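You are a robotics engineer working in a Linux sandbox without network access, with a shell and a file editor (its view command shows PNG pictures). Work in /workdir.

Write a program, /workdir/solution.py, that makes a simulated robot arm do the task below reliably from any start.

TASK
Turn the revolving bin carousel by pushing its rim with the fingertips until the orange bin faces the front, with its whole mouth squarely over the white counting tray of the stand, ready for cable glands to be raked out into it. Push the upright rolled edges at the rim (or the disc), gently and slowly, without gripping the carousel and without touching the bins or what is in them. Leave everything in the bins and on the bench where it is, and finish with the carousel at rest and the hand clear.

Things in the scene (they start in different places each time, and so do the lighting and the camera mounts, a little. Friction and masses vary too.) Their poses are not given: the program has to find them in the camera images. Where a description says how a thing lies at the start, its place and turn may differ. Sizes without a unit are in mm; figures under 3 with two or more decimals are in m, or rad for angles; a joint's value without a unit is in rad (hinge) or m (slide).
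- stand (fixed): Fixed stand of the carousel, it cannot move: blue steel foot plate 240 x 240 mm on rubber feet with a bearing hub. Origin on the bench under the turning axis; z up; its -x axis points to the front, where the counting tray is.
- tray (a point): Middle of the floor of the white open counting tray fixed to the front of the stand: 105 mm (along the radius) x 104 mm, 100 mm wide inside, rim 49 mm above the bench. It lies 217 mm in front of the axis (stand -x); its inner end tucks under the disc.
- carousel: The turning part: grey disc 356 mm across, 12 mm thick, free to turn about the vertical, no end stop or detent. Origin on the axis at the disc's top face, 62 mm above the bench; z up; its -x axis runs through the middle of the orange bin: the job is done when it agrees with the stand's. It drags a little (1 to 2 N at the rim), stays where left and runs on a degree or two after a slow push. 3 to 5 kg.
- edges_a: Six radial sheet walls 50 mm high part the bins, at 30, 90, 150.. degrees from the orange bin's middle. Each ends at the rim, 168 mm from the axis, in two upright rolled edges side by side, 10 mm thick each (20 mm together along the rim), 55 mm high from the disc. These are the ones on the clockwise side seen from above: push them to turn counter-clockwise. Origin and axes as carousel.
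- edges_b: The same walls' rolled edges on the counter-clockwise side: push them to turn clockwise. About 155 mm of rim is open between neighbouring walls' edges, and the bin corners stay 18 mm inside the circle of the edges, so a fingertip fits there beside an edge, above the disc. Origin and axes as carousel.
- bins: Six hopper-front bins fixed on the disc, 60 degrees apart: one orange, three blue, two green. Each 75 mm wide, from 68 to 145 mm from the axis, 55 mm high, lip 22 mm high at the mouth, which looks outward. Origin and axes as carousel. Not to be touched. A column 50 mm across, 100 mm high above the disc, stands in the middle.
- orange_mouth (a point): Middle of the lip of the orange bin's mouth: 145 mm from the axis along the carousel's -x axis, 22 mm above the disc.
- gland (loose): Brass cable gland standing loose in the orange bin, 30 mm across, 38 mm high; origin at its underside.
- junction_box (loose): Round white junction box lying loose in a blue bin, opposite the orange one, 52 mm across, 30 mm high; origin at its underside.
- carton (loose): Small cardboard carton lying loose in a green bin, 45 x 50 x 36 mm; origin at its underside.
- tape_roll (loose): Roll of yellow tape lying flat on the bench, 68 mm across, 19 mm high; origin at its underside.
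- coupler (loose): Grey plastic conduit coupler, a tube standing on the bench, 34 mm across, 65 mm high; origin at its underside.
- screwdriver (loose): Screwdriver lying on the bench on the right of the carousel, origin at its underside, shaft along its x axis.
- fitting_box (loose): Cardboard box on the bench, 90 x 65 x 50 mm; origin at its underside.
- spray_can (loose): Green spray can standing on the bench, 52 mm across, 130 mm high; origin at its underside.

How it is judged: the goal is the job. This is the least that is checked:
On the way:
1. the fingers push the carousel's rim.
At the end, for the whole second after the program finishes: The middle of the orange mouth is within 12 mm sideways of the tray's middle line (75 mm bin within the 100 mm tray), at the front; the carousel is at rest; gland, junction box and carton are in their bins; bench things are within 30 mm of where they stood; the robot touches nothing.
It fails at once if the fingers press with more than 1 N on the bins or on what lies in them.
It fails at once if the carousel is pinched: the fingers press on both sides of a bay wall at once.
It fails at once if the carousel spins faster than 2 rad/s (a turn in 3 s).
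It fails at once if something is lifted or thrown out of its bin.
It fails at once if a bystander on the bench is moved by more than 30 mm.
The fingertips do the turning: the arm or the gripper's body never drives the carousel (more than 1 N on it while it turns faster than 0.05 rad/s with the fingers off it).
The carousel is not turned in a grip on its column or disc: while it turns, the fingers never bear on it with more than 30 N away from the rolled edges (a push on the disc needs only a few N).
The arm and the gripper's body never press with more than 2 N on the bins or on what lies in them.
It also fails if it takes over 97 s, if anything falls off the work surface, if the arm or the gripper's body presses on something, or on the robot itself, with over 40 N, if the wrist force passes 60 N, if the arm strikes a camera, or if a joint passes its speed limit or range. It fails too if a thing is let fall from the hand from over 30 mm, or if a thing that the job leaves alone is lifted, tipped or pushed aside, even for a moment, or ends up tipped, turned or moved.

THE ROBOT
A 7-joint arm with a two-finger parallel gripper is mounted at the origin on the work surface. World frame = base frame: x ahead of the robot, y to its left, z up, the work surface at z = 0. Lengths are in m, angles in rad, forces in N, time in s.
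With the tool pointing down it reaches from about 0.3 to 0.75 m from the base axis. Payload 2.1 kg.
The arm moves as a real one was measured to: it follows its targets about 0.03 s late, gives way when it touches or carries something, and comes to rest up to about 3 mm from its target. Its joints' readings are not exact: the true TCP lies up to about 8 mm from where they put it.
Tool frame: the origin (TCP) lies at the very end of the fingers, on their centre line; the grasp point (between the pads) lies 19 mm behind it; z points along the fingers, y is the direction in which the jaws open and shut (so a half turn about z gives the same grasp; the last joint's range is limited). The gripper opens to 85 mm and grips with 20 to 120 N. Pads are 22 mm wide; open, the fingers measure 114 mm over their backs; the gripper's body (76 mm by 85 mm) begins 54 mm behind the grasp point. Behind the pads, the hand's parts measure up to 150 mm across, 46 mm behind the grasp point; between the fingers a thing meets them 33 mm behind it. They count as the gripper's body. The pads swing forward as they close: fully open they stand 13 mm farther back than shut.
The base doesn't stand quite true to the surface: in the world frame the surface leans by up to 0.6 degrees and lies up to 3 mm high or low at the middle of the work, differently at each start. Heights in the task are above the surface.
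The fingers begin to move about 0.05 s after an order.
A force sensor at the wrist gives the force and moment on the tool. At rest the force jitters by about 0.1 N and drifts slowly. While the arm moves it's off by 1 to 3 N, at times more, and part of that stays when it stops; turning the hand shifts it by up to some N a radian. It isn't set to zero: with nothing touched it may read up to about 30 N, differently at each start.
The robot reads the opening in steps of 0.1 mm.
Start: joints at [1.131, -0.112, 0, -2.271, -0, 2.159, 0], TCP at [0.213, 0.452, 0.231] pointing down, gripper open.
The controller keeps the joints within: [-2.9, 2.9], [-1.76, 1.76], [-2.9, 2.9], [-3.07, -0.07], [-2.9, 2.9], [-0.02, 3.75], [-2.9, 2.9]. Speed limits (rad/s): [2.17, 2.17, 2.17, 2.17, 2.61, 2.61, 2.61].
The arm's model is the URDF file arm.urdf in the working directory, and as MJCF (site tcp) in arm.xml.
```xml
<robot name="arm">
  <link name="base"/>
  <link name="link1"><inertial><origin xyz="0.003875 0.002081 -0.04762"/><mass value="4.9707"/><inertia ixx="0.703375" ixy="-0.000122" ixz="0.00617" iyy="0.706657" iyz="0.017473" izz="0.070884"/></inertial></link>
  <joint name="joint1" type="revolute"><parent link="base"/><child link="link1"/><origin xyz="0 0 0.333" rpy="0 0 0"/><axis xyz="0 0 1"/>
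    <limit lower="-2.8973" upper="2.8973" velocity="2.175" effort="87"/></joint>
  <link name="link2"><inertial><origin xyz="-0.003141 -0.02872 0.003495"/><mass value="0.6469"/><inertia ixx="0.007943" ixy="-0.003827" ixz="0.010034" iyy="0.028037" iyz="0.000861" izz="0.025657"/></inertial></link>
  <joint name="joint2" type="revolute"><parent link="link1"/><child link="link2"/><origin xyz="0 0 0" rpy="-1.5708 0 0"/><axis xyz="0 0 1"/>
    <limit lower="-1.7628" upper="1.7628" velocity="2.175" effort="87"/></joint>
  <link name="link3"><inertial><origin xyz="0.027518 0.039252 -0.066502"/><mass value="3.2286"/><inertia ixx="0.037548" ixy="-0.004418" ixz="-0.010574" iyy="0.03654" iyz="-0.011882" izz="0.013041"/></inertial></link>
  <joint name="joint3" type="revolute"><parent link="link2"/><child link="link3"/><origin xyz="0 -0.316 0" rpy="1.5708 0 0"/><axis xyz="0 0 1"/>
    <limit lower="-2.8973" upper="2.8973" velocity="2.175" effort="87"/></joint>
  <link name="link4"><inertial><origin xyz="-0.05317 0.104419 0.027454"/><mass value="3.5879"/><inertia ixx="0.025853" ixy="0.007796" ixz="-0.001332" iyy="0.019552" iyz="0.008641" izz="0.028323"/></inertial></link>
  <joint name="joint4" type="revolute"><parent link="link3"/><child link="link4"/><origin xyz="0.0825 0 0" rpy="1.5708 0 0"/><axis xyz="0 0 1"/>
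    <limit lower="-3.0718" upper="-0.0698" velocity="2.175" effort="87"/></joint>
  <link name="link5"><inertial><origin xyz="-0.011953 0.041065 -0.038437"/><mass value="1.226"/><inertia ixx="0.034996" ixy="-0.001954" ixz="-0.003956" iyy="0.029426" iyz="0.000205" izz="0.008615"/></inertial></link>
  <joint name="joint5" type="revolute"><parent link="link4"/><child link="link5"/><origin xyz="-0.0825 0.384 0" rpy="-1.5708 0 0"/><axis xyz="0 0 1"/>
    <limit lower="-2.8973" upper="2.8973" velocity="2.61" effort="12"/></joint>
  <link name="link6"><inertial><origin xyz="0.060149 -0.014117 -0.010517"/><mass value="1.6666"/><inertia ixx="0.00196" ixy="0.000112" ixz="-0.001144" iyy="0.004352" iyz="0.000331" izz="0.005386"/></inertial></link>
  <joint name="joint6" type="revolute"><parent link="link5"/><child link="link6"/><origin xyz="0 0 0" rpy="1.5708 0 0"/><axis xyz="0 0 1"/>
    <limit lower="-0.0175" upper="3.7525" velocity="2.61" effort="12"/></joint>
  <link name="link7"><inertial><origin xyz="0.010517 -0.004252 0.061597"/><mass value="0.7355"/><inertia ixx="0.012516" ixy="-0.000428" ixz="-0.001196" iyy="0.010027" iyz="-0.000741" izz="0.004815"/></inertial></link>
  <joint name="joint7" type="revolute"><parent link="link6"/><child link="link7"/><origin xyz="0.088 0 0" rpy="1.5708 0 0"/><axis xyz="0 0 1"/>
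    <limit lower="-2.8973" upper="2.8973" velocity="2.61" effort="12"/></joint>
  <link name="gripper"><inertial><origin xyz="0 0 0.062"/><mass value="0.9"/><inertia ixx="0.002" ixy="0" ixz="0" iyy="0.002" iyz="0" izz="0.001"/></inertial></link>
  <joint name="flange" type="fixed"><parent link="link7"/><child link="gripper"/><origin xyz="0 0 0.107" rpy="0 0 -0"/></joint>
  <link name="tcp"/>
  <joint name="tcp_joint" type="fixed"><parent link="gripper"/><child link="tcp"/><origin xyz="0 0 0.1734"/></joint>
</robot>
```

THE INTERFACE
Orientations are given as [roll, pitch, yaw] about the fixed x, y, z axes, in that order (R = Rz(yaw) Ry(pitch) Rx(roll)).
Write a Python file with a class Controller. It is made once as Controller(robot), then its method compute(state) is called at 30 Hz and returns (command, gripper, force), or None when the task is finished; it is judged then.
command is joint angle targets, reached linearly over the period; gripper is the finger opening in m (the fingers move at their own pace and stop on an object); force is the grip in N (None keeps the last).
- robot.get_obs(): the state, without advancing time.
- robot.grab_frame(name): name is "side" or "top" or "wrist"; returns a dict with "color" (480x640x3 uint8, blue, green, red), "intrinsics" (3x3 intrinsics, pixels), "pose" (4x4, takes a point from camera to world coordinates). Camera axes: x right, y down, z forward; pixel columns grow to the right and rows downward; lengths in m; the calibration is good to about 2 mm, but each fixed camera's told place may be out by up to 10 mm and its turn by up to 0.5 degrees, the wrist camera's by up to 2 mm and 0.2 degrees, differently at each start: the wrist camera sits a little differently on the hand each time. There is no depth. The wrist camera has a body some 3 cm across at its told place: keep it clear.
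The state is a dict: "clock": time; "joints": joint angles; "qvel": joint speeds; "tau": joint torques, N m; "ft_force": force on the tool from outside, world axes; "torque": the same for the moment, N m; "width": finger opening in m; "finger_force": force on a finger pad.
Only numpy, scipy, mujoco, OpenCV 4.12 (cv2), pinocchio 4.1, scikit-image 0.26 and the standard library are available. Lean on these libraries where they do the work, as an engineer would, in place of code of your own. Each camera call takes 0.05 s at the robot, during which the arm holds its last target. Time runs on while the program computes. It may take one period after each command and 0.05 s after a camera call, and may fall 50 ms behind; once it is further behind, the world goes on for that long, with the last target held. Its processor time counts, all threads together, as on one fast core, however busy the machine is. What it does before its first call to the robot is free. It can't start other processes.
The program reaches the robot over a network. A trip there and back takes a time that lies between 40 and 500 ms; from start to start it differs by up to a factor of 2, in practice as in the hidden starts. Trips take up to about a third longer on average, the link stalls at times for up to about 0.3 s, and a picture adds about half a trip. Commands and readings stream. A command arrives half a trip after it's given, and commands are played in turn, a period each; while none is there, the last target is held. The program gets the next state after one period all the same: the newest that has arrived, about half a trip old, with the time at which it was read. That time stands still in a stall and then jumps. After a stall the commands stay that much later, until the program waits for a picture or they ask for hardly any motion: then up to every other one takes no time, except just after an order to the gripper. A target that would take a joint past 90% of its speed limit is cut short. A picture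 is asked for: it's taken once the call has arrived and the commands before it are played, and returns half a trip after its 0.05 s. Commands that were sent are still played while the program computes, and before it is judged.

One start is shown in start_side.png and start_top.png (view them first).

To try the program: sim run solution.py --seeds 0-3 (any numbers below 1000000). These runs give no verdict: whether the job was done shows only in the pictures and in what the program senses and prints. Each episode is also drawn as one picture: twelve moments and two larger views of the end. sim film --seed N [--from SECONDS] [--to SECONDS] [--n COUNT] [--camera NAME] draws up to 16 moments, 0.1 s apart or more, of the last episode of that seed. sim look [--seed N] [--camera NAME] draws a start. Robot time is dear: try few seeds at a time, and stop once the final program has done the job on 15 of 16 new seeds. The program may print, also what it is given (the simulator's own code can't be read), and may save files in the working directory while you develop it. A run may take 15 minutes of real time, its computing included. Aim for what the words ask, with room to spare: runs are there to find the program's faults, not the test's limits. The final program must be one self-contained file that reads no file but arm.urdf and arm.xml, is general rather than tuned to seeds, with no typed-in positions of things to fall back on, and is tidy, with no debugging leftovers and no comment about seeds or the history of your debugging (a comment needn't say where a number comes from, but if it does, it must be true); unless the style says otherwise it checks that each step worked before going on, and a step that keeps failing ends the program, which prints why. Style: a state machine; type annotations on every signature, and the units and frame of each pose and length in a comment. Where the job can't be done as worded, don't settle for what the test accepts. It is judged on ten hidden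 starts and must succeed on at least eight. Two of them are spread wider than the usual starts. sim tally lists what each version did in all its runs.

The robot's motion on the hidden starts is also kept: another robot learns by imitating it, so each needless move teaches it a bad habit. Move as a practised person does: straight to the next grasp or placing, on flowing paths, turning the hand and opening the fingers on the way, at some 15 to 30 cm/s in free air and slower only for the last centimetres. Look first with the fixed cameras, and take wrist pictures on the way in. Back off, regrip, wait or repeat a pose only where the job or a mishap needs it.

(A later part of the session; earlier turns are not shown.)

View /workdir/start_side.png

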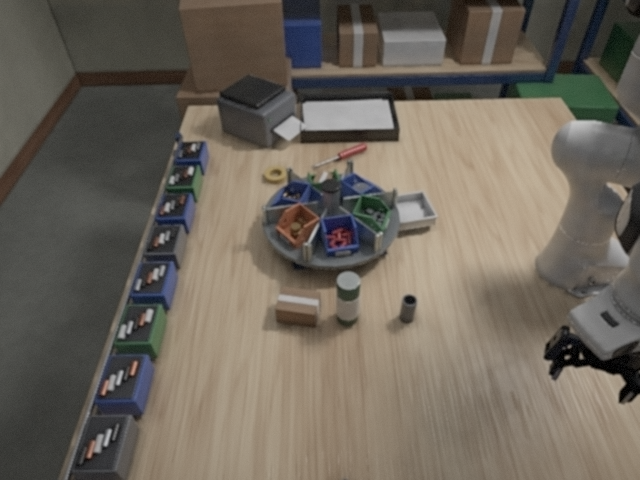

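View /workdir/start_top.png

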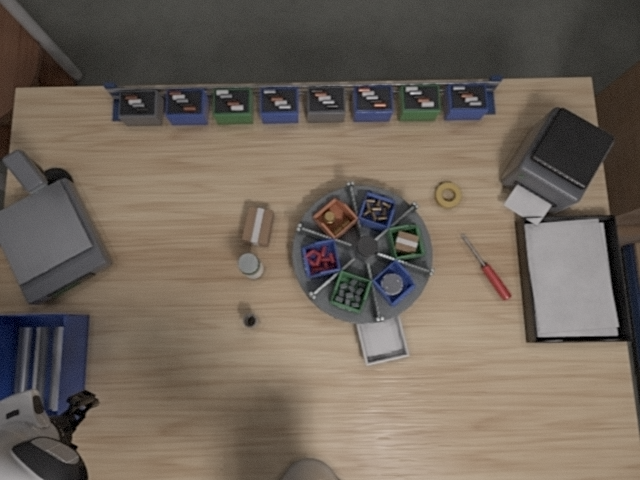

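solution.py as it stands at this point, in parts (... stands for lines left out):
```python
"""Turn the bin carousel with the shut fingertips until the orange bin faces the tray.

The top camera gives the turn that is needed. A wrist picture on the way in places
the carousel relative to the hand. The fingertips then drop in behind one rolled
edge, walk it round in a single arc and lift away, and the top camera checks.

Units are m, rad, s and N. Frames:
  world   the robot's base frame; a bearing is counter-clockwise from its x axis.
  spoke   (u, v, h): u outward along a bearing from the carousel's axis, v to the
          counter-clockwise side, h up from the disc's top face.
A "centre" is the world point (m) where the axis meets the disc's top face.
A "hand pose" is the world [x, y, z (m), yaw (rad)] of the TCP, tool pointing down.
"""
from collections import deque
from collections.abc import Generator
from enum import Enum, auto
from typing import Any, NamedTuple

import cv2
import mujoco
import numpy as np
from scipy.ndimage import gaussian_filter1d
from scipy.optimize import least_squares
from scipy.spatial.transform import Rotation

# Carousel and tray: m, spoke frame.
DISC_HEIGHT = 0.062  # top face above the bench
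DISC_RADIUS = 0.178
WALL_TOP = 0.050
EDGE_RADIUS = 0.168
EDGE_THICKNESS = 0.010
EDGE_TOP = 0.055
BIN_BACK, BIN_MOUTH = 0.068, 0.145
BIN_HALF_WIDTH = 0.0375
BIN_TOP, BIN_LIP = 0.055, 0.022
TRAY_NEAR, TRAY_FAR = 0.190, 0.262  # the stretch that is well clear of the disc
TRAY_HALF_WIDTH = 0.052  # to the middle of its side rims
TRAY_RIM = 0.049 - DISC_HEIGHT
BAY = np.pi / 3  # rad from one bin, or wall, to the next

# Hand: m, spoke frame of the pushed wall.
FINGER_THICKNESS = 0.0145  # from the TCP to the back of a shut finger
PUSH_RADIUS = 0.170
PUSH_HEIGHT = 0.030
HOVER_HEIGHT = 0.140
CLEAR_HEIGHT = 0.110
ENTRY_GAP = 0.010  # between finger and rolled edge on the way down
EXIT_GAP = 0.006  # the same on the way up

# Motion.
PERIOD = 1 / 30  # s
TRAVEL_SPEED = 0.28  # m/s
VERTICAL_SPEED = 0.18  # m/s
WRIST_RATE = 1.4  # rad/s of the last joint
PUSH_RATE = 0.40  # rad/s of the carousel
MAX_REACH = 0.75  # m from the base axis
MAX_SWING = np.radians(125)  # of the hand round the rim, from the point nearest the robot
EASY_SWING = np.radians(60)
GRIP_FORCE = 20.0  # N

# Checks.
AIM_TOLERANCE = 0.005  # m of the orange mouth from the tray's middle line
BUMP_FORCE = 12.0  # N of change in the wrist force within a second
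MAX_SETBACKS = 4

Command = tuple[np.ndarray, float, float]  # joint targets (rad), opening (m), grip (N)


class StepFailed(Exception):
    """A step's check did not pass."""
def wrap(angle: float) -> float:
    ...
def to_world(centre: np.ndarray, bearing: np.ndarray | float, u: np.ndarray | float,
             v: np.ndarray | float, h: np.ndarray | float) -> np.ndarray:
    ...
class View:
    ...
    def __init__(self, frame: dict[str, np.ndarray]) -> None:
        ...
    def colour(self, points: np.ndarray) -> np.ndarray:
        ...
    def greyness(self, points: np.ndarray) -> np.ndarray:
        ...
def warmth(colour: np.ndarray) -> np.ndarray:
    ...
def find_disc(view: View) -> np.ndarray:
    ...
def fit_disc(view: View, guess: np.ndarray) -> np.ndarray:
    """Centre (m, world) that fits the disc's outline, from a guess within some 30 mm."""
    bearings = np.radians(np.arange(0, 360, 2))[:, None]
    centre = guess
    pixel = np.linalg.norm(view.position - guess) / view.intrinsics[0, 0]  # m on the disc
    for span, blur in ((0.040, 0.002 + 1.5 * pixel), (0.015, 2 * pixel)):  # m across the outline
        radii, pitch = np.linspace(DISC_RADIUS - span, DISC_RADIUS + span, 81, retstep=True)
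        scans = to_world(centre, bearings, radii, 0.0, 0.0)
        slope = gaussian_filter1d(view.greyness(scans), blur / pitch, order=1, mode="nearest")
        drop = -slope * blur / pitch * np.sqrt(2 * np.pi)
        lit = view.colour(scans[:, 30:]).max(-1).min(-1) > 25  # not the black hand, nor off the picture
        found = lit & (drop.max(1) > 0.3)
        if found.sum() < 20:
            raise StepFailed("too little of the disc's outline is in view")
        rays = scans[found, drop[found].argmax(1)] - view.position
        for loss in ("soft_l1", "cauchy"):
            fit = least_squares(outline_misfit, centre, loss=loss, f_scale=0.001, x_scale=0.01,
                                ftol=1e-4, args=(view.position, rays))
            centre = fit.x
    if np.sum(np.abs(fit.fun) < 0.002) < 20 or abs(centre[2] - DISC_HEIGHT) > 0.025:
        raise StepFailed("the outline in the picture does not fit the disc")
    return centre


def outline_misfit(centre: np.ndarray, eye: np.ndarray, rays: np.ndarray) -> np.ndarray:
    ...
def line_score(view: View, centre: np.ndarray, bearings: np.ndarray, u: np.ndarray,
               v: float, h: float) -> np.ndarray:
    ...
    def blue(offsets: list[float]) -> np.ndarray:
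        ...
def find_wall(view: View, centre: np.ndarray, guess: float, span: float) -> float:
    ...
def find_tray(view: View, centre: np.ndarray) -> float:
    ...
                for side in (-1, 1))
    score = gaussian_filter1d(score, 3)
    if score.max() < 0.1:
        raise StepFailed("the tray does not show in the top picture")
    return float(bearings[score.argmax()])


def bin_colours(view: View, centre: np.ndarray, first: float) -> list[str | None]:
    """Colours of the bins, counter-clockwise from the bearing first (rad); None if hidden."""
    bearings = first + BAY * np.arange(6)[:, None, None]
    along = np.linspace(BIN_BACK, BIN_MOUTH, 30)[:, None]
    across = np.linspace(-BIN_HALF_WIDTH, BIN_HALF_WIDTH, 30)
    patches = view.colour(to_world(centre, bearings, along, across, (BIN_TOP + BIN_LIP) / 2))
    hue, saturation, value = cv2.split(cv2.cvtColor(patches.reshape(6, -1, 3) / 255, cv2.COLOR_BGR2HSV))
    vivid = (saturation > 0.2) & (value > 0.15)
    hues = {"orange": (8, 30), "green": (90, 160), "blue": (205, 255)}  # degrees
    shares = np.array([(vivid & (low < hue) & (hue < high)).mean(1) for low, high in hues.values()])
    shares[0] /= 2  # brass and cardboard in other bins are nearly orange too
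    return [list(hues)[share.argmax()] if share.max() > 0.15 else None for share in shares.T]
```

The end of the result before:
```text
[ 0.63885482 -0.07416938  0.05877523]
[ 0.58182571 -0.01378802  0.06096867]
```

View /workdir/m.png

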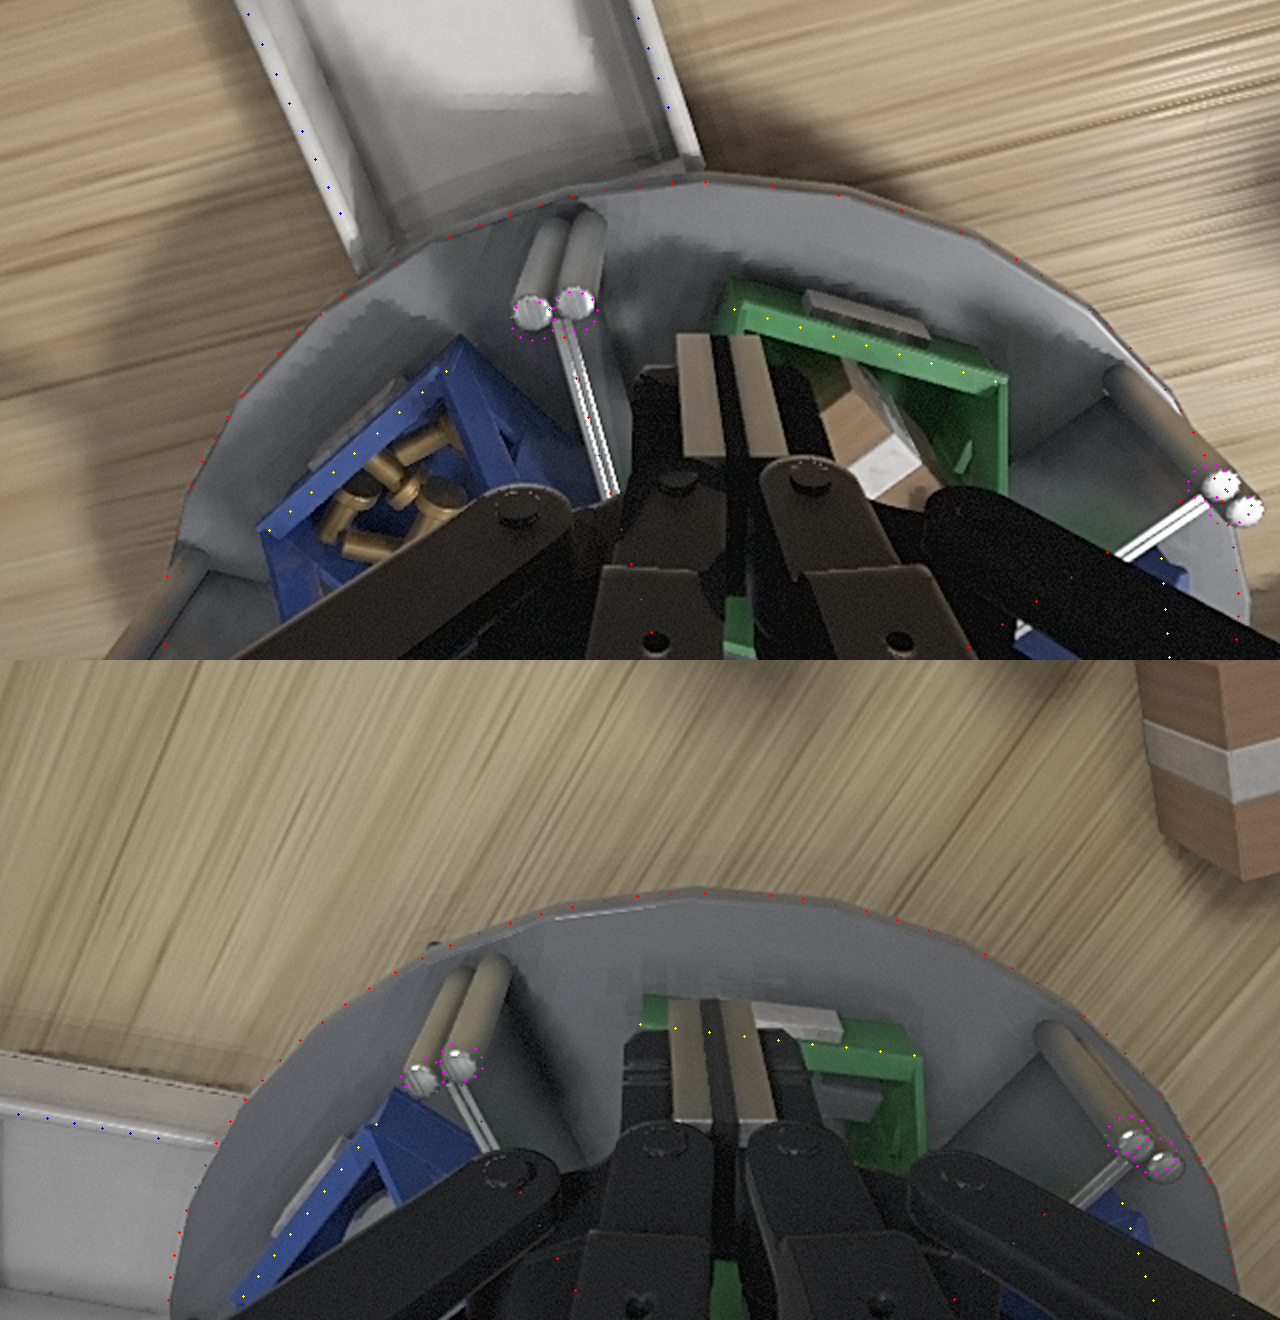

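```bash
cd /workdir; python - <<'E'
s=open('solution.py').read()
a=s.index('Units are m');s='''"""Turn the bin carousel with one fingertip until the orange bin faces the tray.

The top camera gives the turn that is needed. A wrist picture on the way in places
the carousel relative to the hand. The half-open fingers come down over the end of
one wall; the pad of the trailing finger walks its rolled edge round in a single arc
while the other finger stays clear, so nothing is gripped. The hand then lifts away
and the top camera checks the result.

'''+s[a:]
a=s.index('# Hand: m');b=s.index('# Motion.')
s=s[:a]+'''# Hand: m, spoke frame of the pushed wall.
OPENING = 0.042
SLACK = OPENING / 2 - EDGE_THICKNESS  # from pad to rolled edge, with the hand centred on the wall
PUSH_RADIUS = 0.169
PUSH_HEIGHT = 0.030
CLEAR_HEIGHT = 0.105
HOVER_HEIGHT = 0.140

'''+s[b:]
s=s.replace("EDGE_RADIUS = 0.168\n","").replace("EDGE_TOP = 0.055\n","").replace("DISC_HEIGHT) > 0.025","DISC_HEIGHT) > 0.04")
s=s.replace("from enum","from contextlib import suppress\nfrom enum")
s+='''

def find_orange(colours: list[str | None], first: float, order: list[str | None],
                expected: float) -> float:
    """Bearing (rad) of the orange bin, which the arm may hide, from the bins that show.

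    colours run counter-clockwise from the bearing first (rad), order from the orange bin.
    Of equally good matches, the one nearest the expected bearing (rad) is taken.
    """
    def mismatches(shift: int) -> int:
        seen = colours[shift:] + colours[:shift]
        return sum(a != b for a, b in zip(seen, order) if a and b)

    if colours.count(None) > 4:
        raise StepFailed("too few bins show in the top picture")
    best = min(range(6), key=lambda k: (mismatches(k), abs(wrap(first + k * BAY - expected))))
    return first + best * BAY


# ---------------------------------------------------------------- motion

class Arm:
    """Kinematics of the arm with the tool pointing down and the elbow up."""

    def __init__(self) -> None:
        self.model = mujoco.MjModel.from_xml_path("arm.xml")
        self.data = mujoco.MjData(self.model)
        self.tcp = self.data.site("tcp")

    def forward(self, joints: np.ndarray) -> tuple[np.ndarray, np.ndarray]:
        """World position (m) and rotation matrix of the TCP at joint angles (rad)."""
        self.data.qpos[:] = joints
        mujoco.mj_kinematics(self.model, self.data)
        mujoco.mj_comPos(self.model, self.data)
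        return self.tcp.xpos.copy(), self.tcp.xmat.reshape(3, 3).copy()

    def inverse(self, pose: np.ndarray, near: np.ndarray) -> np.ndarray:
        """Joint angles (rad) for a hand pose (m, rad, world), from nearby ones (rad)."""
        wanted = Rotation.from_euler("xyz", [np.pi, 0, pose[3]]).as_matrix()
        joints, jacobian = near.copy(), np.zeros((6, 7))
        low, high = self.model.jnt_range.T
        for _ in range(10):
            position, rotation = self.forward(joints)
            error = np.append(pose[:3] - position, Rotation.from_matrix(wanted @ rotation.T).as_rotvec())
            if np.linalg.norm(error) < 1e-5:
                return joints
            mujoco.mj_jacSite(self.model, self.data, jacobian[:3], jacobian[3:], self.tcp.id)
            jacobian[:, 2] = 0  # joint 3 stays put
            step = np.linalg.lstsq(jacobian, error, rcond=1e-3)[0]
            joints = np.clip(joints + step, low + 0.03, high - 0.03)
        raise StepFailed("the path leaves the arm's reach")


class Stroke(NamedTuple):
    """One push of one wall."""

    wall: float  # rad, the wall's world bearing at the start, counted about pi
    turn: float  # rad, counter-clockwise


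def rim_pose(centre: np.ndarray, wall: float, v: float, h: float) -> np.ndarray:
    """Hand pose (m, rad, world) at the end of the wall at a bearing (rad), at v, h (m, spoke).

    The pads are parallel to the wall and the wrist camera is on the outside.
    """
    return np.append(to_world(centre, wall, PUSH_RADIUS, v, h), wall - np.pi)


def plan_stroke(centre: np.ndarray, orange: float, turn: float, hand: np.ndarray) -> Stroke:
    """The stroke that does most of the turn (rad), on the robot's side and near the hand.

    centre and hand are world positions (m); orange is the orange bin's bearing (rad).
    """
    distance = np.linalg.norm(centre[:2])
    front = np.pi + np.arctan2(centre[1], centre[0])
    cosine = (distance**2 + PUSH_RADIUS**2 - MAX_REACH**2) / (2 * distance * PUSH_RADIUS)
    swing = min(MAX_SWING, np.arccos(np.clip(cosine, -1, 1)))
    options = []
    for k in range(6):
        start = wrap(orange + (k + 0.5) * BAY - front)
        end = np.clip(start + turn, -swing, swing)
        if abs(start) < swing:
            travel = np.linalg.norm(rim_pose(centre, front + start, 0.0, HOVER_HEIGHT)[:3] - hand)
            stretch = max(abs(start), abs(end), EASY_SWING)
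            left_over = abs(start + turn - end)
            cost = travel + 0.5 * stretch + 100 * left_over
            options.append((cost, Stroke(front + start, end - start)))
    if not options:
        raise StepFailed("no wall of the carousel is within reach")
    return min(options)[1]


def ease(duration: float, rise: float, fall: float) -> np.ndarray:
    """Progress, 0 to 1 per period, of a move that takes duration (s) at full speed.

    It speeds up smoothly over rise (s) and slows down over fall (s).
    """
    total = max(duration + (rise + fall) / 2, max(rise, fall))
    times = np.arange(PERIOD / 2, total, PERIOD)
    ramps = np.clip([times / rise, (total - times) / fall], 0, 1)
    progress = np.cumsum(np.prod(ramps**2 * (3 - 2 * ramps), axis=0))
    return progress / progress[-1]


def stroke_path(pose: np.ndarray, centre: np.ndarray, stroke: Stroke) -> np.ndarray:
    """Hand poses (m, rad, world), one per period: down from pose, flowing into the arc.

    centre (m, world) is the carousel's. The slack is taken up as the hand gathers speed.
    """
    drop = rim_pose(centre, stroke.wall, 0.0, PUSH_HEIGHT) - pose
    lowered = ease(np.linalg.norm(drop[:3]) / VERTICAL_SPEED, 0.35, 0.7)
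    aligned = np.minimum(lowered / 0.6, 1)  # in line before the fingertips reach the wall's top
    aligned = aligned * (2 - aligned)
    length = SLACK + abs(stroke.turn) * PUSH_RADIUS  # m along the rim
    run = length * ease(length / (PUSH_RATE * PUSH_RADIUS), 1.6, 1.3)
    run = np.pad(run, (len(lowered) - round(0.4 / PERIOD), 0))
    sense, taken_up = np.sign(stroke.turn), np.minimum(run, SLACK)
    walls = stroke.wall + sense * (run - taken_up) / PUSH_RADIUS
    path = np.array([rim_pose(centre, wall, sense * v, PUSH_HEIGHT) for wall, v in zip(walls, taken_up)])
    path[:len(lowered)] -= drop * (1 - np.column_stack([aligned, aligned, lowered, aligned]))
    return path


def lift_path(pose: np.ndarray, sense: float) -> np.ndarray:
    """Hand poses (m, rad, world), one per period: up from pose, easing off the pushed edge.

    sense is 1 after a counter-clockwise push and -1 after a clockwise one.
    """
    rise = max(DISC_HEIGHT + CLEAR_HEIGHT - pose[2], 0.0)
    back = sense * SLACK * 0.6 * np.array([-np.sin(pose[3]), np.cos(pose[3]), 0, 0])
    risen = np.pad(ease(rise / VERTICAL_SPEED, 0.45, 0.4), (4, 0))
    backed = ease(0.0, 0.4, 0.4)
    backed = np.pad(backed, (0, len(risen) - len(backed)), mode="edge")
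    return pose + np.outer(backed, back) + np.outer(risen, [0, 0, rise, 0])


# ---------------------------------------------------------------- state machine

class State(Enum):
    SURVEY = auto()
    APPROACH = auto()
    SIGHT = auto()
    PUSH = auto()
    LIFT = auto()
    VERIFY = auto()
    DONE = auto()
    FAILED = auto()


Step = Generator[Command, None, State]  # a state's commands, then the state that follows


class Controller:
    """SURVEY, then APPROACH, SIGHT, PUSH, LIFT and VERIFY until the orange bin is in front."""

    centre_top: np.ndarray  # m, world as the top camera has it
    centre: np.ndarray  # m, world as the arm has it, once the wrist camera has looked
    tray: float  # rad, bearing as the top camera has it
    orange: float  # rad, likewise
    order: list[str | None]  # bin colours, counter-clockwise from the orange one
    stroke: Stroke

    def __init__(self, robot: Any) -> None:
        self.robot = robot
        self.arm = Arm()
        self.sensed = robot.get_obs()
        self.joints = np.array(self.sensed["joints"])  # rad, last commanded
        position, rotation = self.arm.forward(self.joints)
        yaw = np.arctan2(rotation[1, 0], rotation[0, 0])
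        self.pose = np.append(position, yaw)  # hand pose (m, rad, world), last commanded
        self.strokes = 0
        self.commands = self.run()

    def compute(self, state: dict[str, Any]) -> Command | None:
        self.sensed = state
        return next(self.commands, None)

    def run(self) -> Generator[Command, None, None]:
        """Play the states until the job is done or a step has failed too often."""
        table = {  # state: (its step, the state to go to if that fails)
            State.SURVEY: (self.survey, State.SURVEY),
            State.APPROACH: (self.approach, State.VERIFY),
            State.SIGHT: (self.sight, State.SIGHT),
            State.PUSH: (self.push, State.LIFT),
            State.LIFT: (self.lift, State.FAILED),
            State.VERIFY: (self.verify, State.VERIFY),
        }
        state, failures = State.SURVEY, Counter()
        while state in table:
            step, recovery = table[state]
            try:
                state = yield from step()
            except StepFailed as reason:
                print(f"{state.name} failed: {reason}")
                failures[state] += 1
                state = recovery if failures[state] < MAX_TRIES else State.FAILED
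        print("done" if state is State.DONE else "gave up")

    def command(self, pose: np.ndarray) -> Command:
        """The command that takes the hand to a nearby pose (m, rad, world)."""
        self.joints = self.arm.inverse(pose, self.joints)
        self.pose = pose
        return self.joints, OPENING, GRIP_FORCE

    def confirm_arrival(self) -> Generator[Command, None, None]:
        """Hold still until the readings, which come late, show the hand as commanded."""
        for _ in range(round(1.5 / PERIOD)):
            sensed = self.robot.get_obs()
            miss = np.linalg.norm(self.arm.forward(sensed["joints"])[0] - self.pose[:3])  # m
            if miss < 0.008 and abs(sensed["width"] - OPENING) < 0.004:
                return
            yield self.command(self.pose)
        raise StepFailed("the hand or the fingers did not get to their target")

    def survey(self) -> Step:
        """Find the carousel, its orange bin and the tray while the arm is out of the way."""
        view = View(self.robot.grab_frame("top"))
        self.centre_top = fit_disc(view, find_disc(view))
        self.centre = np.append(self.centre_top[:2], DISC_HEIGHT)
        self.tray = find_tray(view, self.centre_top)
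        first, colours = find_bins(view, self.centre_top)
        if colours.count("orange") != 1:
            raise StepFailed(f"expected one orange bin, saw {colours}")
        index = colours.index("orange")
        self.orange = first + index * BAY
        self.order = colours[index:] + colours[:index]
        yield self.command(self.pose)
        return self.assess()

    def approach(self) -> Step:
        """Go straight to above the wall to be pushed, turning and half closing the hand."""
        self.stroke = plan_stroke(self.centre, self.orange, wrap(self.tray - self.orange), self.pose[:3])
        start, goal = self.pose, rim_pose(self.centre, self.stroke.wall, 0.0, HOVER_HEIGHT)
        move = goal - start
        base_turn = np.arctan2(goal[1], goal[0]) - np.arctan2(start[1], start[0])
        duration = max(np.linalg.norm(move[:3]) / TRAVEL_SPEED, abs(move[3] - base_turn) / WRIST_RATE)
        for progress in ease(duration, 0.5, 0.6):
            yield self.command(start + progress * move)
        return State.SIGHT

    def sight(self) -> Step:
        """Place the carousel and the wall relative to the hand with the wrist camera."""
        view = View(self.robot.grab_frame("wrist"))
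        yield from self.confirm_arrival()
        centre = fit_disc(view, self.centre)
        if np.linalg.norm((centre - self.centre_top)[:2]) > 0.045 or abs(centre[2] - DISC_HEIGHT) > 0.018:
            raise StepFailed("the wrist and top cameras disagree about the carousel's place")
        self.centre = centre
        with suppress(StepFailed):  # if the walls look dull from here, the top camera's bearing stands
            self.stroke = self.stroke._replace(wall=find_wall(view, centre, self.stroke.wall, 0.05))
        return State.PUSH

    def push(self) -> Step:
        """Lower the fingers and push the wall round, stopping if the hand bumps into anything."""
        self.strokes += 1
        forces = deque(maxlen=round(1 / PERIOD))  # N, world, over the last second
        orange_from_yaw = self.orange - (self.stroke.wall - np.pi)  # rad
        for pose in stroke_path(self.pose, self.centre, self.stroke):
            yield self.command(pose)
            self.orange = pose[3] + orange_from_yaw
            forces.append(np.array(self.sensed["ft_force"]))
            if np.linalg.norm(forces[-1] - forces[0]) > BUMP_FORCE:
                raise StepFailed("the hand met far more force than the carousel's drag")
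        return State.LIFT

    def lift(self) -> Step:
        """Take the fingertip off the edge and raise the hand clear."""
        for pose in lift_path(self.pose, np.sign(self.stroke.turn)):
            yield self.command(pose)
        return State.VERIFY

    def verify(self) -> Step:
        """See with the top camera where the orange bin has come to rest."""
        view = View(self.robot.grab_frame("top"))
        yield from self.confirm_arrival()
        first, colours = find_bins(view, self.centre_top)
        self.orange = find_orange(colours, first, self.order, self.orange)
        return self.assess()

    def assess(self) -> State:
        """Decide from the last look whether a push is needed."""
        turn = wrap(self.tray - self.orange)
        print(f"the orange bin is {np.degrees(turn):+.1f} degrees from the tray")
        if abs(turn) * BIN_MOUTH < AIM_TOLERANCE:
            return State.DONE
        if self.strokes >= MAX_TRIES:
            print(f"still not lined up after {self.strokes} pushes")
            return State.FAILED
        return State.APPROACH
'''
s=s.replace("MAX_SETBACKS = 4","MAX_TRIES = 5").replace("import deque","import Counter, deque")
s=s.replace('''def bin_colours(view: View, centre: np.ndarray, first: float) -> list[str | None]:
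    """Colours of the bins, counter-clockwise from the bearing first (rad); None if hidden."""
''','''def find_bins(view: View, centre: np.ndarray) -> tuple[float, list[str | None]]:
    """Bearing (rad) of one bin, and the bins' colours counter-clockwise from it (None if hidden)."""
    first = find_wall(view, centre, 0.0, 0.55 * BAY) + BAY / 2
''').replace("    return [list(hues)","    return first, [list(hues)")
open('solution.py','w').write(s)
E
cat > devtail.py <<'E'

import pickle,time
_C=Controller
class _R:
    def __init__(s,r): s.r=r;s.F=[]
    def get_obs(s): return s.r.get_obs()
    def grab_frame(s,n):
        f=s.r.grab_frame(n);s.F.append((n,f,s.r.get_obs()));return f
class Controller(_C):
    def __init__(s,r):
        super().__init__(_R(r));s.log=[]
    def compute(s,st):
        c=super().compute(st);s.log.append((st,s.pose.copy()));return c
    def run(s):
        yield from super().run()
        print('t',s.sensed['clock'],'top',s.centre_top.round(4),'wrist',s.centre.round(4),np.degrees(s.stroke).round(1))
        n=len(s.log)
        s.robot.grab_frame('wrist');s.robot.grab_frame('side')
        a=s.pose;b=rim_pose(s.centre,s.tray,0,.17)
        for p in ease(1.3,.4,.4): yield s.command(a+(b-a)*p)
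        for _ in range(5): yield s.command(b)
        v=View(s.robot.grab_frame('wrist'))
        pickle.dump(dict(F=s.robot.F,log=s.log[:n],c=s.centre,ct=s.centre_top,tray=s.tray,orange=s.orange,stroke=tuple(s.stroke)),open('d/run_%d_%d.pkl'%(s.centre[0]*1e3,s.centre[1]*1e3),'wb'))
        c=fit_disc(v,s.centre);print('close-up error deg',np.degrees(wrap(find_tray(v,c)-find_wall(v,c,s.orange+BAY/2,.15)+BAY/2)).round(2))
E
cat solution.py devtail.py > dev.py; sim run dev.py --seeds 0-2
```

```text
seed 0: ran (14.42 s)
  peaks (forces smoothed over 0.04 s; joint_speed as a share of its limit): {'wrist_N': 2.39, 'joint_speed': 0.61}
  printed:
    the orange bin is +115.8 degrees from the tray
    the orange bin is -0.6 degrees from the tray
    done
    t 10.65 top [0.5968 0.0232 0.0588] wrist [0.598  0.0208 0.0628] [134.8 115.8]
    close-up error deg -0.86
seed 1: ran (17.17 s)
  peaks (forces smoothed over 0.04 s; joint_speed as a share of its limit): {'wrist_N': 2.25, 'joint_speed': 0.61}
  printed:
    the orange bin is -154.7 degrees from the tray
    the orange bin is +0.6 degrees from the tray
    done
    t 13.4167 top [0.5689 0.0007 0.0447] wrist [ 0.5855 -0.0148  0.0645] [ 262.2 -154.7]
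    close-up error deg 0.74
seed 2: ran (12.66 s, 0.07 s of it while the program computed)
  peaks (forces smoothed over 0.04 s; joint_speed as a share of its limit): {'wrist_N': 2.26, 'joint_speed': 0.35}
  printed:
    the orange bin is -56.0 degrees from the tray
    the orange bin is +0.7 degrees from the tray
    done
    t 8.6 top [0.5709 0.006  0.0577] wrist [0.5724 0.0039 0.0605] [189. -56.]
    close-up error deg 0.59
seed 0 drawn, picture: /workdir/pics/film_8_0.png
seed 1 drawn, picture: /workdir/pics/film_8_1.png
seed 2 drawn, picture: /workdir/pics/film_8_2.png
3 run
```

View /workdir/pics/film_8_1.png

```bash
cd /workdir; sim film --seed 1 --from 3.5 --to 13.5 --n 12 --camera wrist; cat > an.py <<'E'
import pickle,glob,sys
from solution import *
np.set_printoptions(precision=1,suppress=True,linewidth=150)
A=Arm();R=[]
for n in sorted(glob.glob('d/run*')):
    d=pickle.load(open(n,'rb'));R.append(np.hstack([f['color'] for k,f,_ in d['F'] if k=='wrist']))
    if '585' in n:
      for st,p in d['log'][::8]:
        x=A.forward(st['joints'])[0];r=x-d['c'];print(round(st['clock'],2),np.array([np.hypot(*r[:2]),r[2]])*1e3,(x-p[:3])*1e3,st['ft_force']-d['log'][0][0]['ft_force'],round(st['width'],4),round(st['finger_force'],2))
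cv2.imwrite('m.png',np.vstack(R))
E
python an.py
```

View /workdir/m.png

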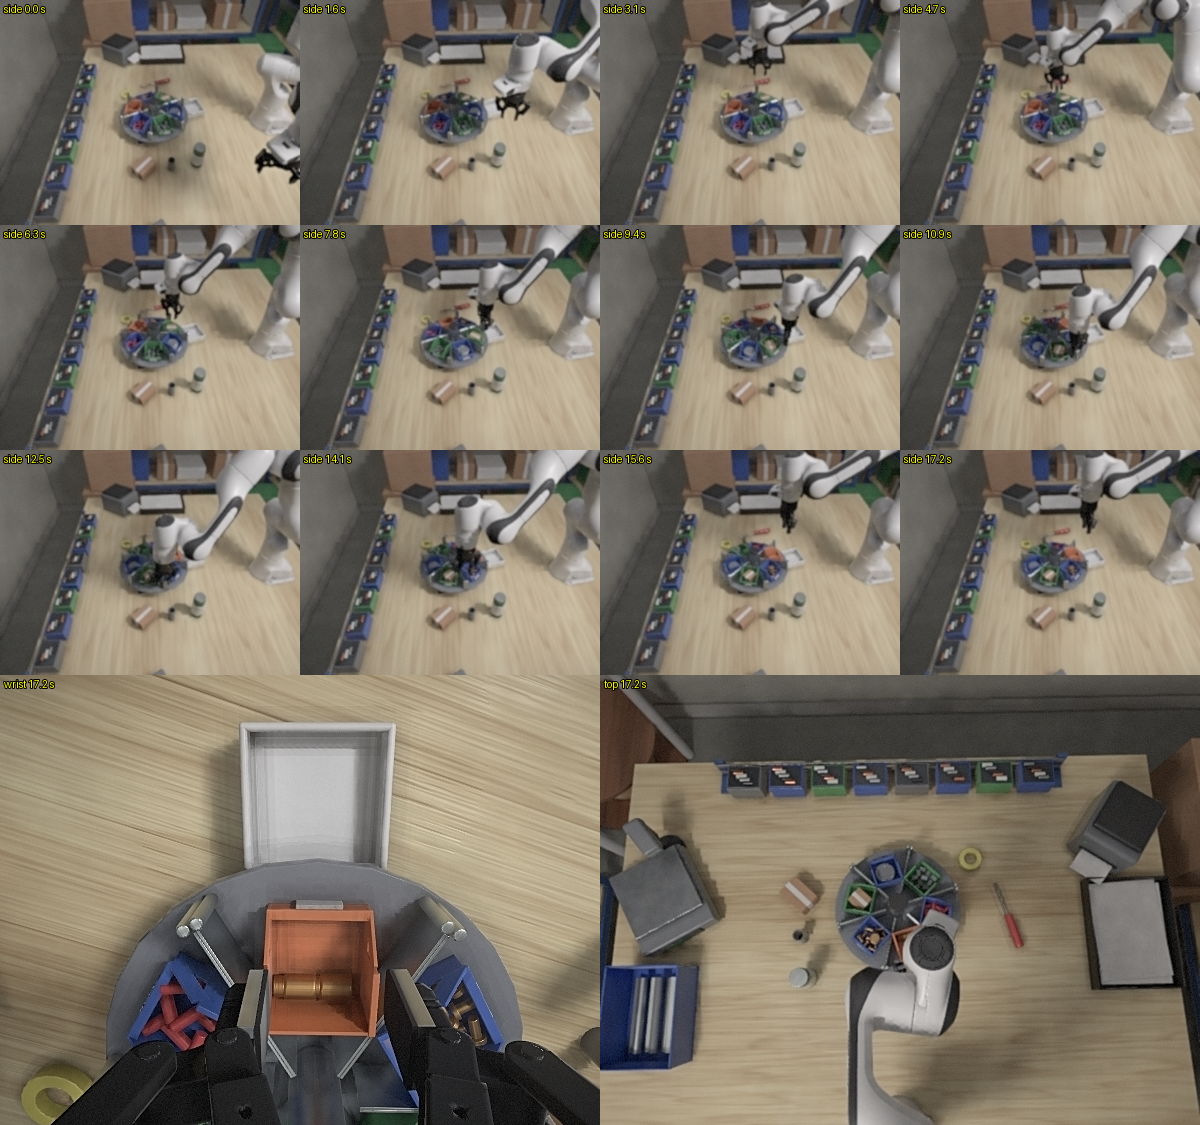

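```text
picture: /workdir/pics/part_0_1.png
0.0 [597.2 166.2] [0. 0. 0.] [0. 0. 0.] 0.0854 0.0
0.38 [595.8 165.3] [-7.3 11.9 -0.3] [-1.1  1.1 -0.4] 0.0651 0.0
0.64 [552.7 164.1] [-15.9  30.1   1.2] [-0.5  1.1 -0.8] 0.042 0.0
0.9 [480.8 161.5] [-16.8  30.7   1.6] [0.1 0.7 0.1] 0.042 0.0
1.18 [406.4 158.1] [-16.   28.8   1.3] [-1.   0.4 -1.3] 0.042 0.0
1.44 [335.3 155. ] [-16.4  28.9   1.2] [ 2.1  1.2 -0.9] 0.042 0.0
1.71 [266.4 152.5] [-17.8  28.3   1.7] [-0.4  0.1 -0.6] 0.042 0.0
1.98 [200.7 148.7] [-17.8  28.6   1. ] [0.6 1.3 0.2] 0.042 0.0
2.24 [144.  145.7] [-18.1  28.7   1. ] [ 2.1  1.7 -0.7] 0.042 0.0
2.51 [110.3 142.5] [-18.   28.8   0.8] [0.4 2.  0.4] 0.042 0.0
2.77 [121.1 138.7] [-15.   24.1  -0.1] [0.4 0.7 1. ] 0.042 0.0
3.04 [152.5 136.2] [-4.2  4.6 -1.3] [ 1.4 -0.5 -0.6] 0.042 0.0
3.45 [157.  136.7] [-1.5  1.2  1.9] [ 0.7  1.3 -0. ] 0.042 0.0
3.72 [161.9 121.5] [-8.7  6.9 23.7] [0.7 1.3 1.6] 0.042 0.0
3.98 [169.8  69.9] [-0.5 -0.7 15.4] [ 0.8  1.  -0.9] 0.042 0.0
4.25 [169.1  37.8] [-1.   0.1  5.3] [ 0.8  0.4 -1.1] 0.042 0.0
4.52 [169.1  29.5] [ 1.1 -0.2 -0.5] [ 1.   0.7 -0.2] 0.042 0.0
4.78 [169.1  29.2] [ 3.4 -0.5 -0.8] [ 1.   0.9 -0.2] 0.042 0.0
5.05 [169.6  29.2] [ 5.3 -1.5 -0.8] [ 0.5  0.8 -0.2] 0.042 0.0
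5.32 [169.9  29.5] [ 8.1 -3.1 -0.5] [ 1.9 -0.3  0.1] 0.042 0.7
5.58 [170.3  29.5] [ 8.4 -4.6 -0.5] [ 2.3  0.2 -0.4] 0.042 0.75
5.85 [170.6  29.6] [ 7.8 -5.7 -0.4] [ 1.3 -0.7 -0.5] 0.042 0.72
6.12 [170.7  29.6] [ 7.2 -6.8 -0.4] [ 0.9 -1.  -0.3] 0.042 0.75
6.38 [170.9  29.7] [ 6.8 -8.  -0.3] [-0.5 -1.7 -0.2] 0.042 0.77
6.65 [170.9  29.7] [ 5.5 -8.4 -0.3] [-0.6 -2.9  0.2] 0.042 0.78
6.92 [170.8  29.7] [ 4.7 -8.8 -0.3] [-2.  -2.1 -0.1] 0.042 0.75
7.18 [170.7  29.7] [ 3.8 -9.2 -0.3] [-2.5 -2.4 -0.3] 0.042 0.77
7.45 [170.7  29.6] [ 2.9 -9.6 -0.4] [-2.1 -2.5  1. ] 0.042 0.76
7.72 [170.6  29.6] [ 1.9 -9.8 -0.4] [-2.7 -2.6  0.9] 0.042 0.75
7.98 [170.5  29.6] [  1.  -10.   -0.4] [-3.6 -2.5  1.3] 0.042 0.75
8.24 [170.5  29.5] [  0.  -10.7  -0.5] [-4.6 -1.9  0. ] 0.042 0.8
8.52 [170.5  29.4] [ -1.1 -10.1  -0.6] [-5.4 -1.8  0.7] 0.042 0.77
8.78 [170.5  29.5] [ -2.2 -10.   -0.5] [-3.8 -1.5 -1.7] 0.042 0.72
9.05 [170.6  29.9] [-3.4 -9.9 -0.1] [-4.3 -1.4 -0.2] 0.042 0.74
9.32 [170.5  29.8] [-4.4 -9.5 -0.2] [-6.  -0.6  0.3] 0.042 0.75
9.58 [170.4  29.7] [-5.4 -9.2 -0.3] [-6.8  0.4  1.3] 0.042 0.77
9.85 [170.3  29.6] [-6.2 -8.7 -0.4] [-7.  -0.2  0.6] 0.042 0.77
10.11 [170.1  29.6] [-7.3 -8.6 -0.4] [-7.2  0.6  0.8] 0.042 0.77
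10.38 [169.9  29.5] [-7.6 -7.4 -0.5] [-7.1  1.   0.2] 0.042 0.76
10.65 [169.7  29.5] [-8.2 -6.6 -0.5] [-7.5  1.6 -0.4] 0.042 0.76
10.92 [169.6  29.4] [-8.7 -5.8 -0.6] [-7.4  2.7  0. ] 0.042 0.76
11.18 [169.4  29.4] [-9.1 -4.9 -0.6] [-7.9  3.   0. ] 0.042 0.75
11.45 [169.2  29.3] [-8.4 -3.7 -0.7] [-7.3  3.  -0.7] 0.042 0.69
11.72 [169.   29.3] [-6.2 -2.4 -0.7] [-7.   3.  -0.5] 0.042 0.58
11.98 [168.9  29.3] [-3.6 -1.4 -0.7] [-6.4  3.3 -0.7] 0.042 0.5
12.25 [168.9  29.3] [-1.6 -0.8 -0.7] [-6.5  3.8 -0.7] 0.042 0.44
12.52 [169.   29.3] [-0.5 -0.5 -0.7] [-6.7  3.4 -0.6] 0.042 0.43
12.78 [168.9  29.5] [ 3.5  0.8 -8.8] [-5.9  3.7 -0.4] 0.042 0.0
13.05 [168.9  56.1] [  1.    0.1 -23. ] [-6.2  4.2 -0.4] 0.042 0.0
13.32 [168.9  99.7] [ 0.3 -0.1 -2.6] [-5.2  4.5  1.4] 0.042 0.0
```

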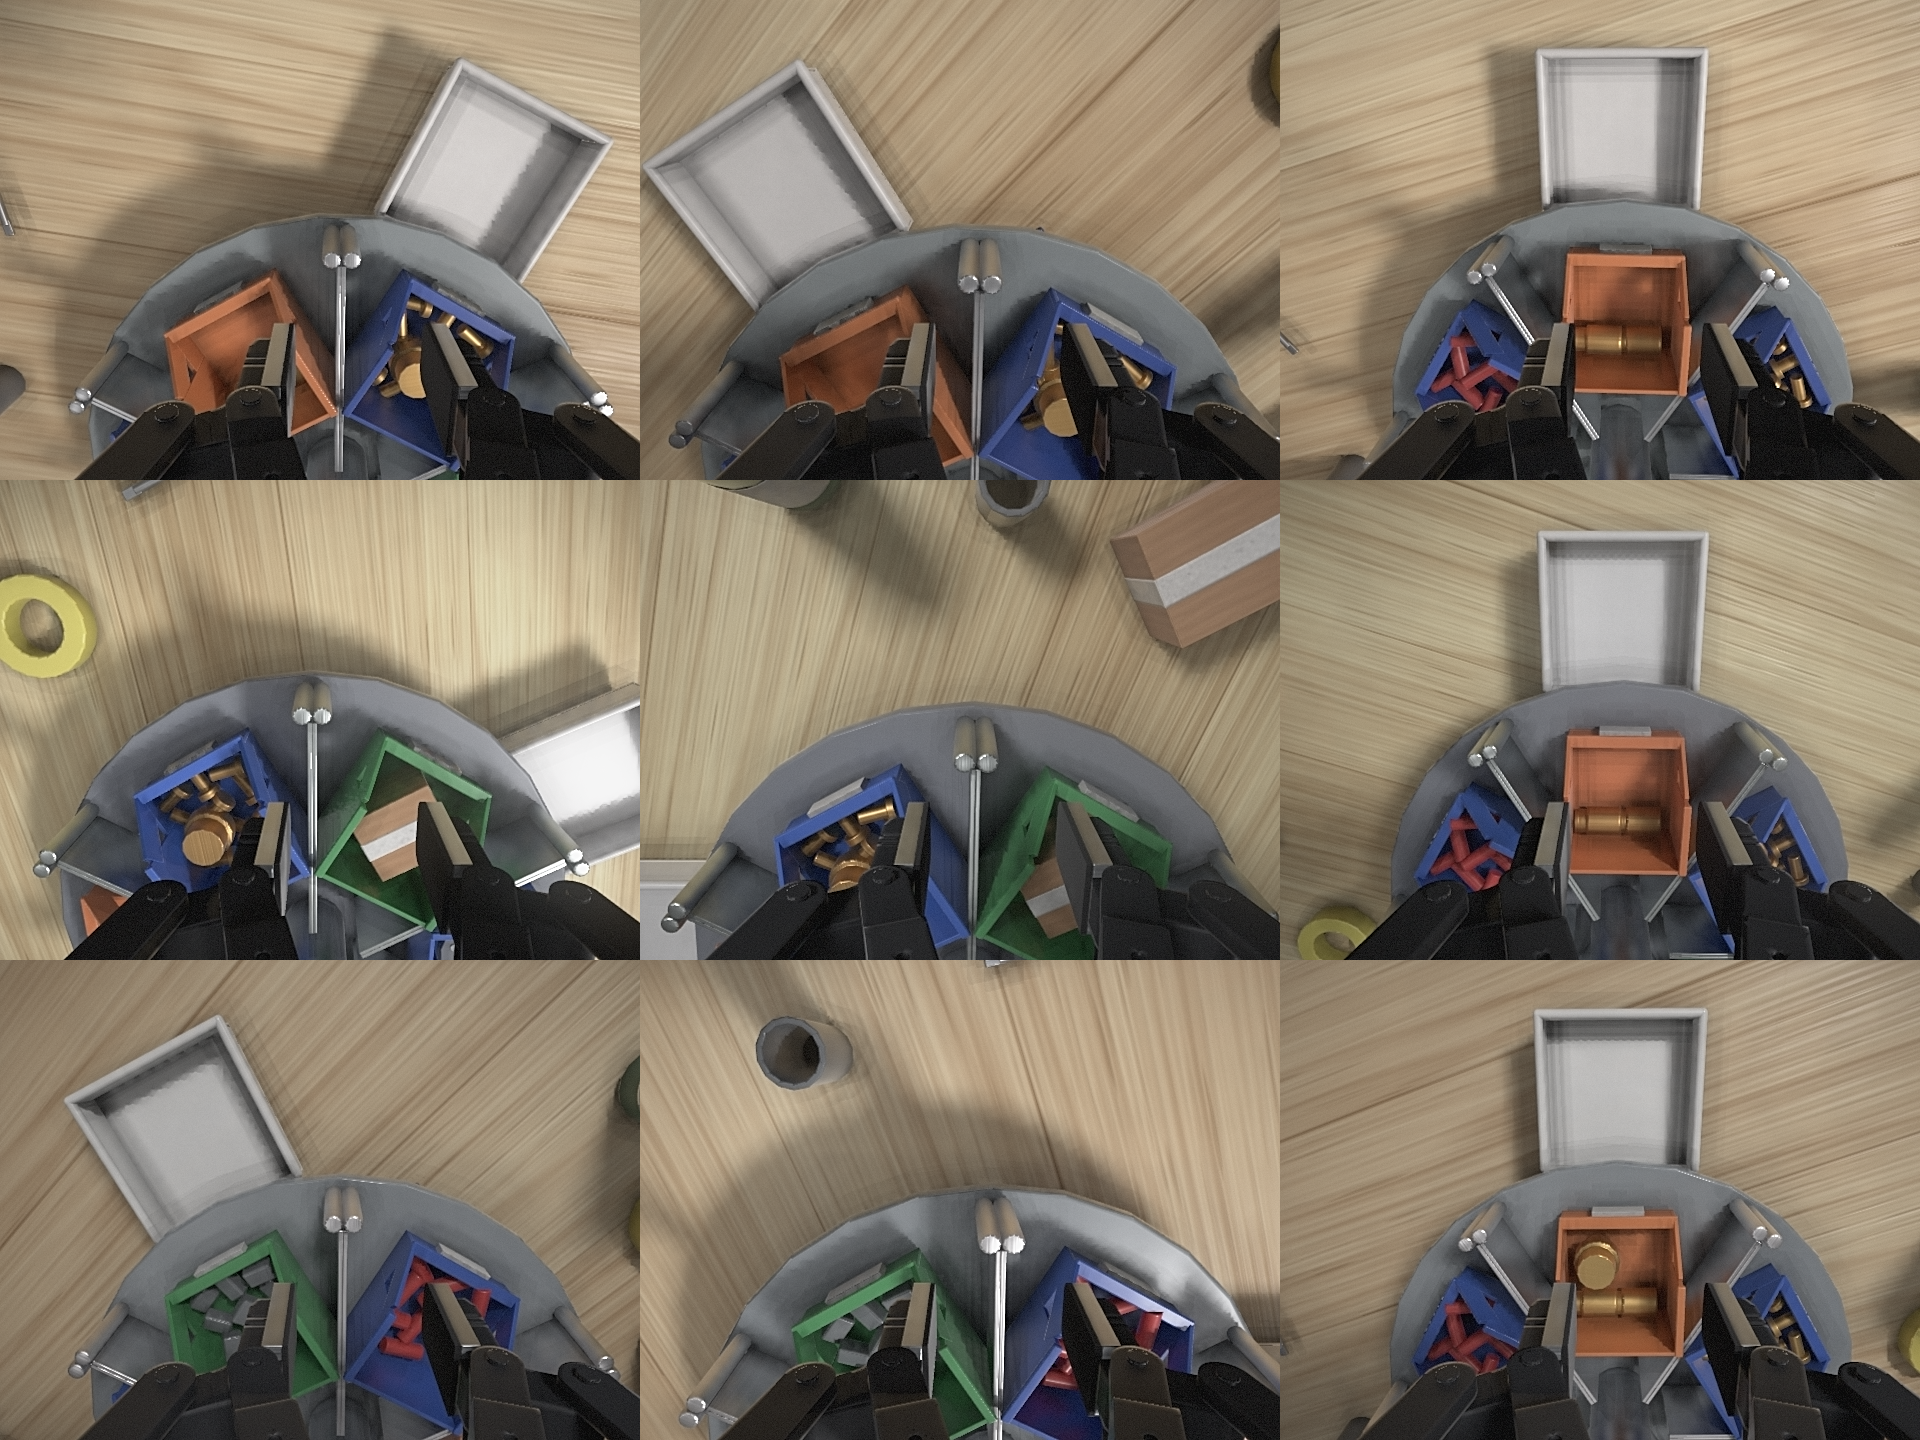

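View /workdir/pics/part_0_1.png

```bash
cd /workdir; sim film --seed 1 --from 12.3 --to 13.1 --n 9 --camera wrist
```

View /workdir/pics/part_1_1.png

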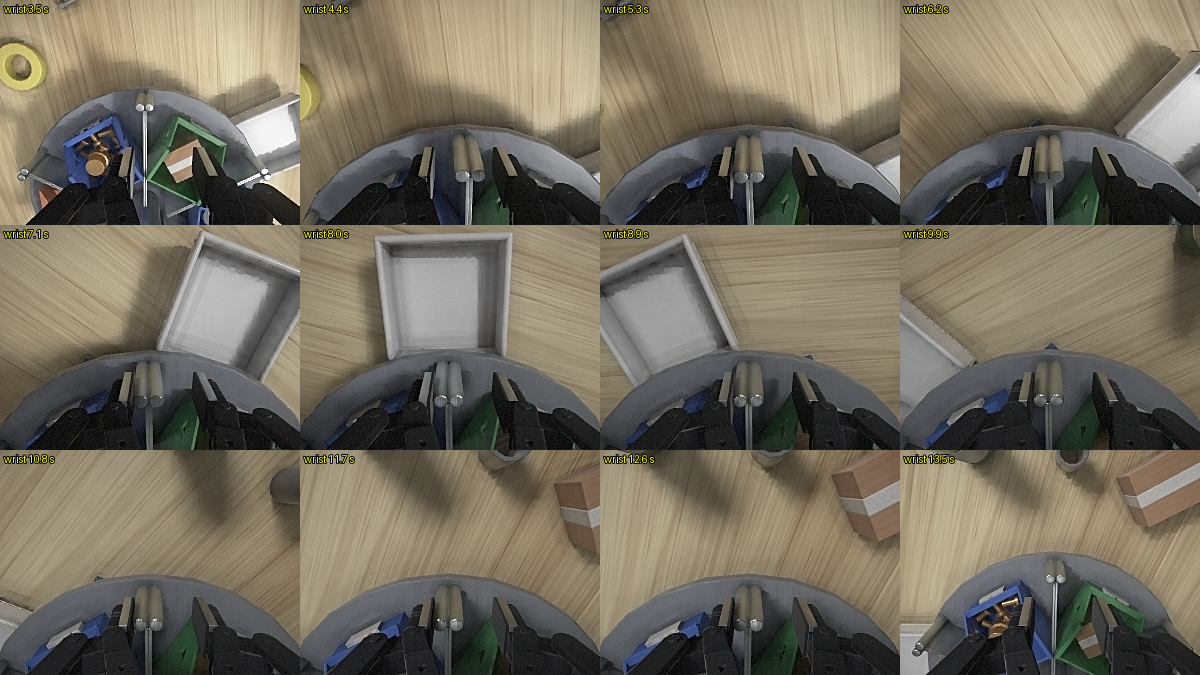

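```text
picture: /workdir/pics/part_1_1.png
```

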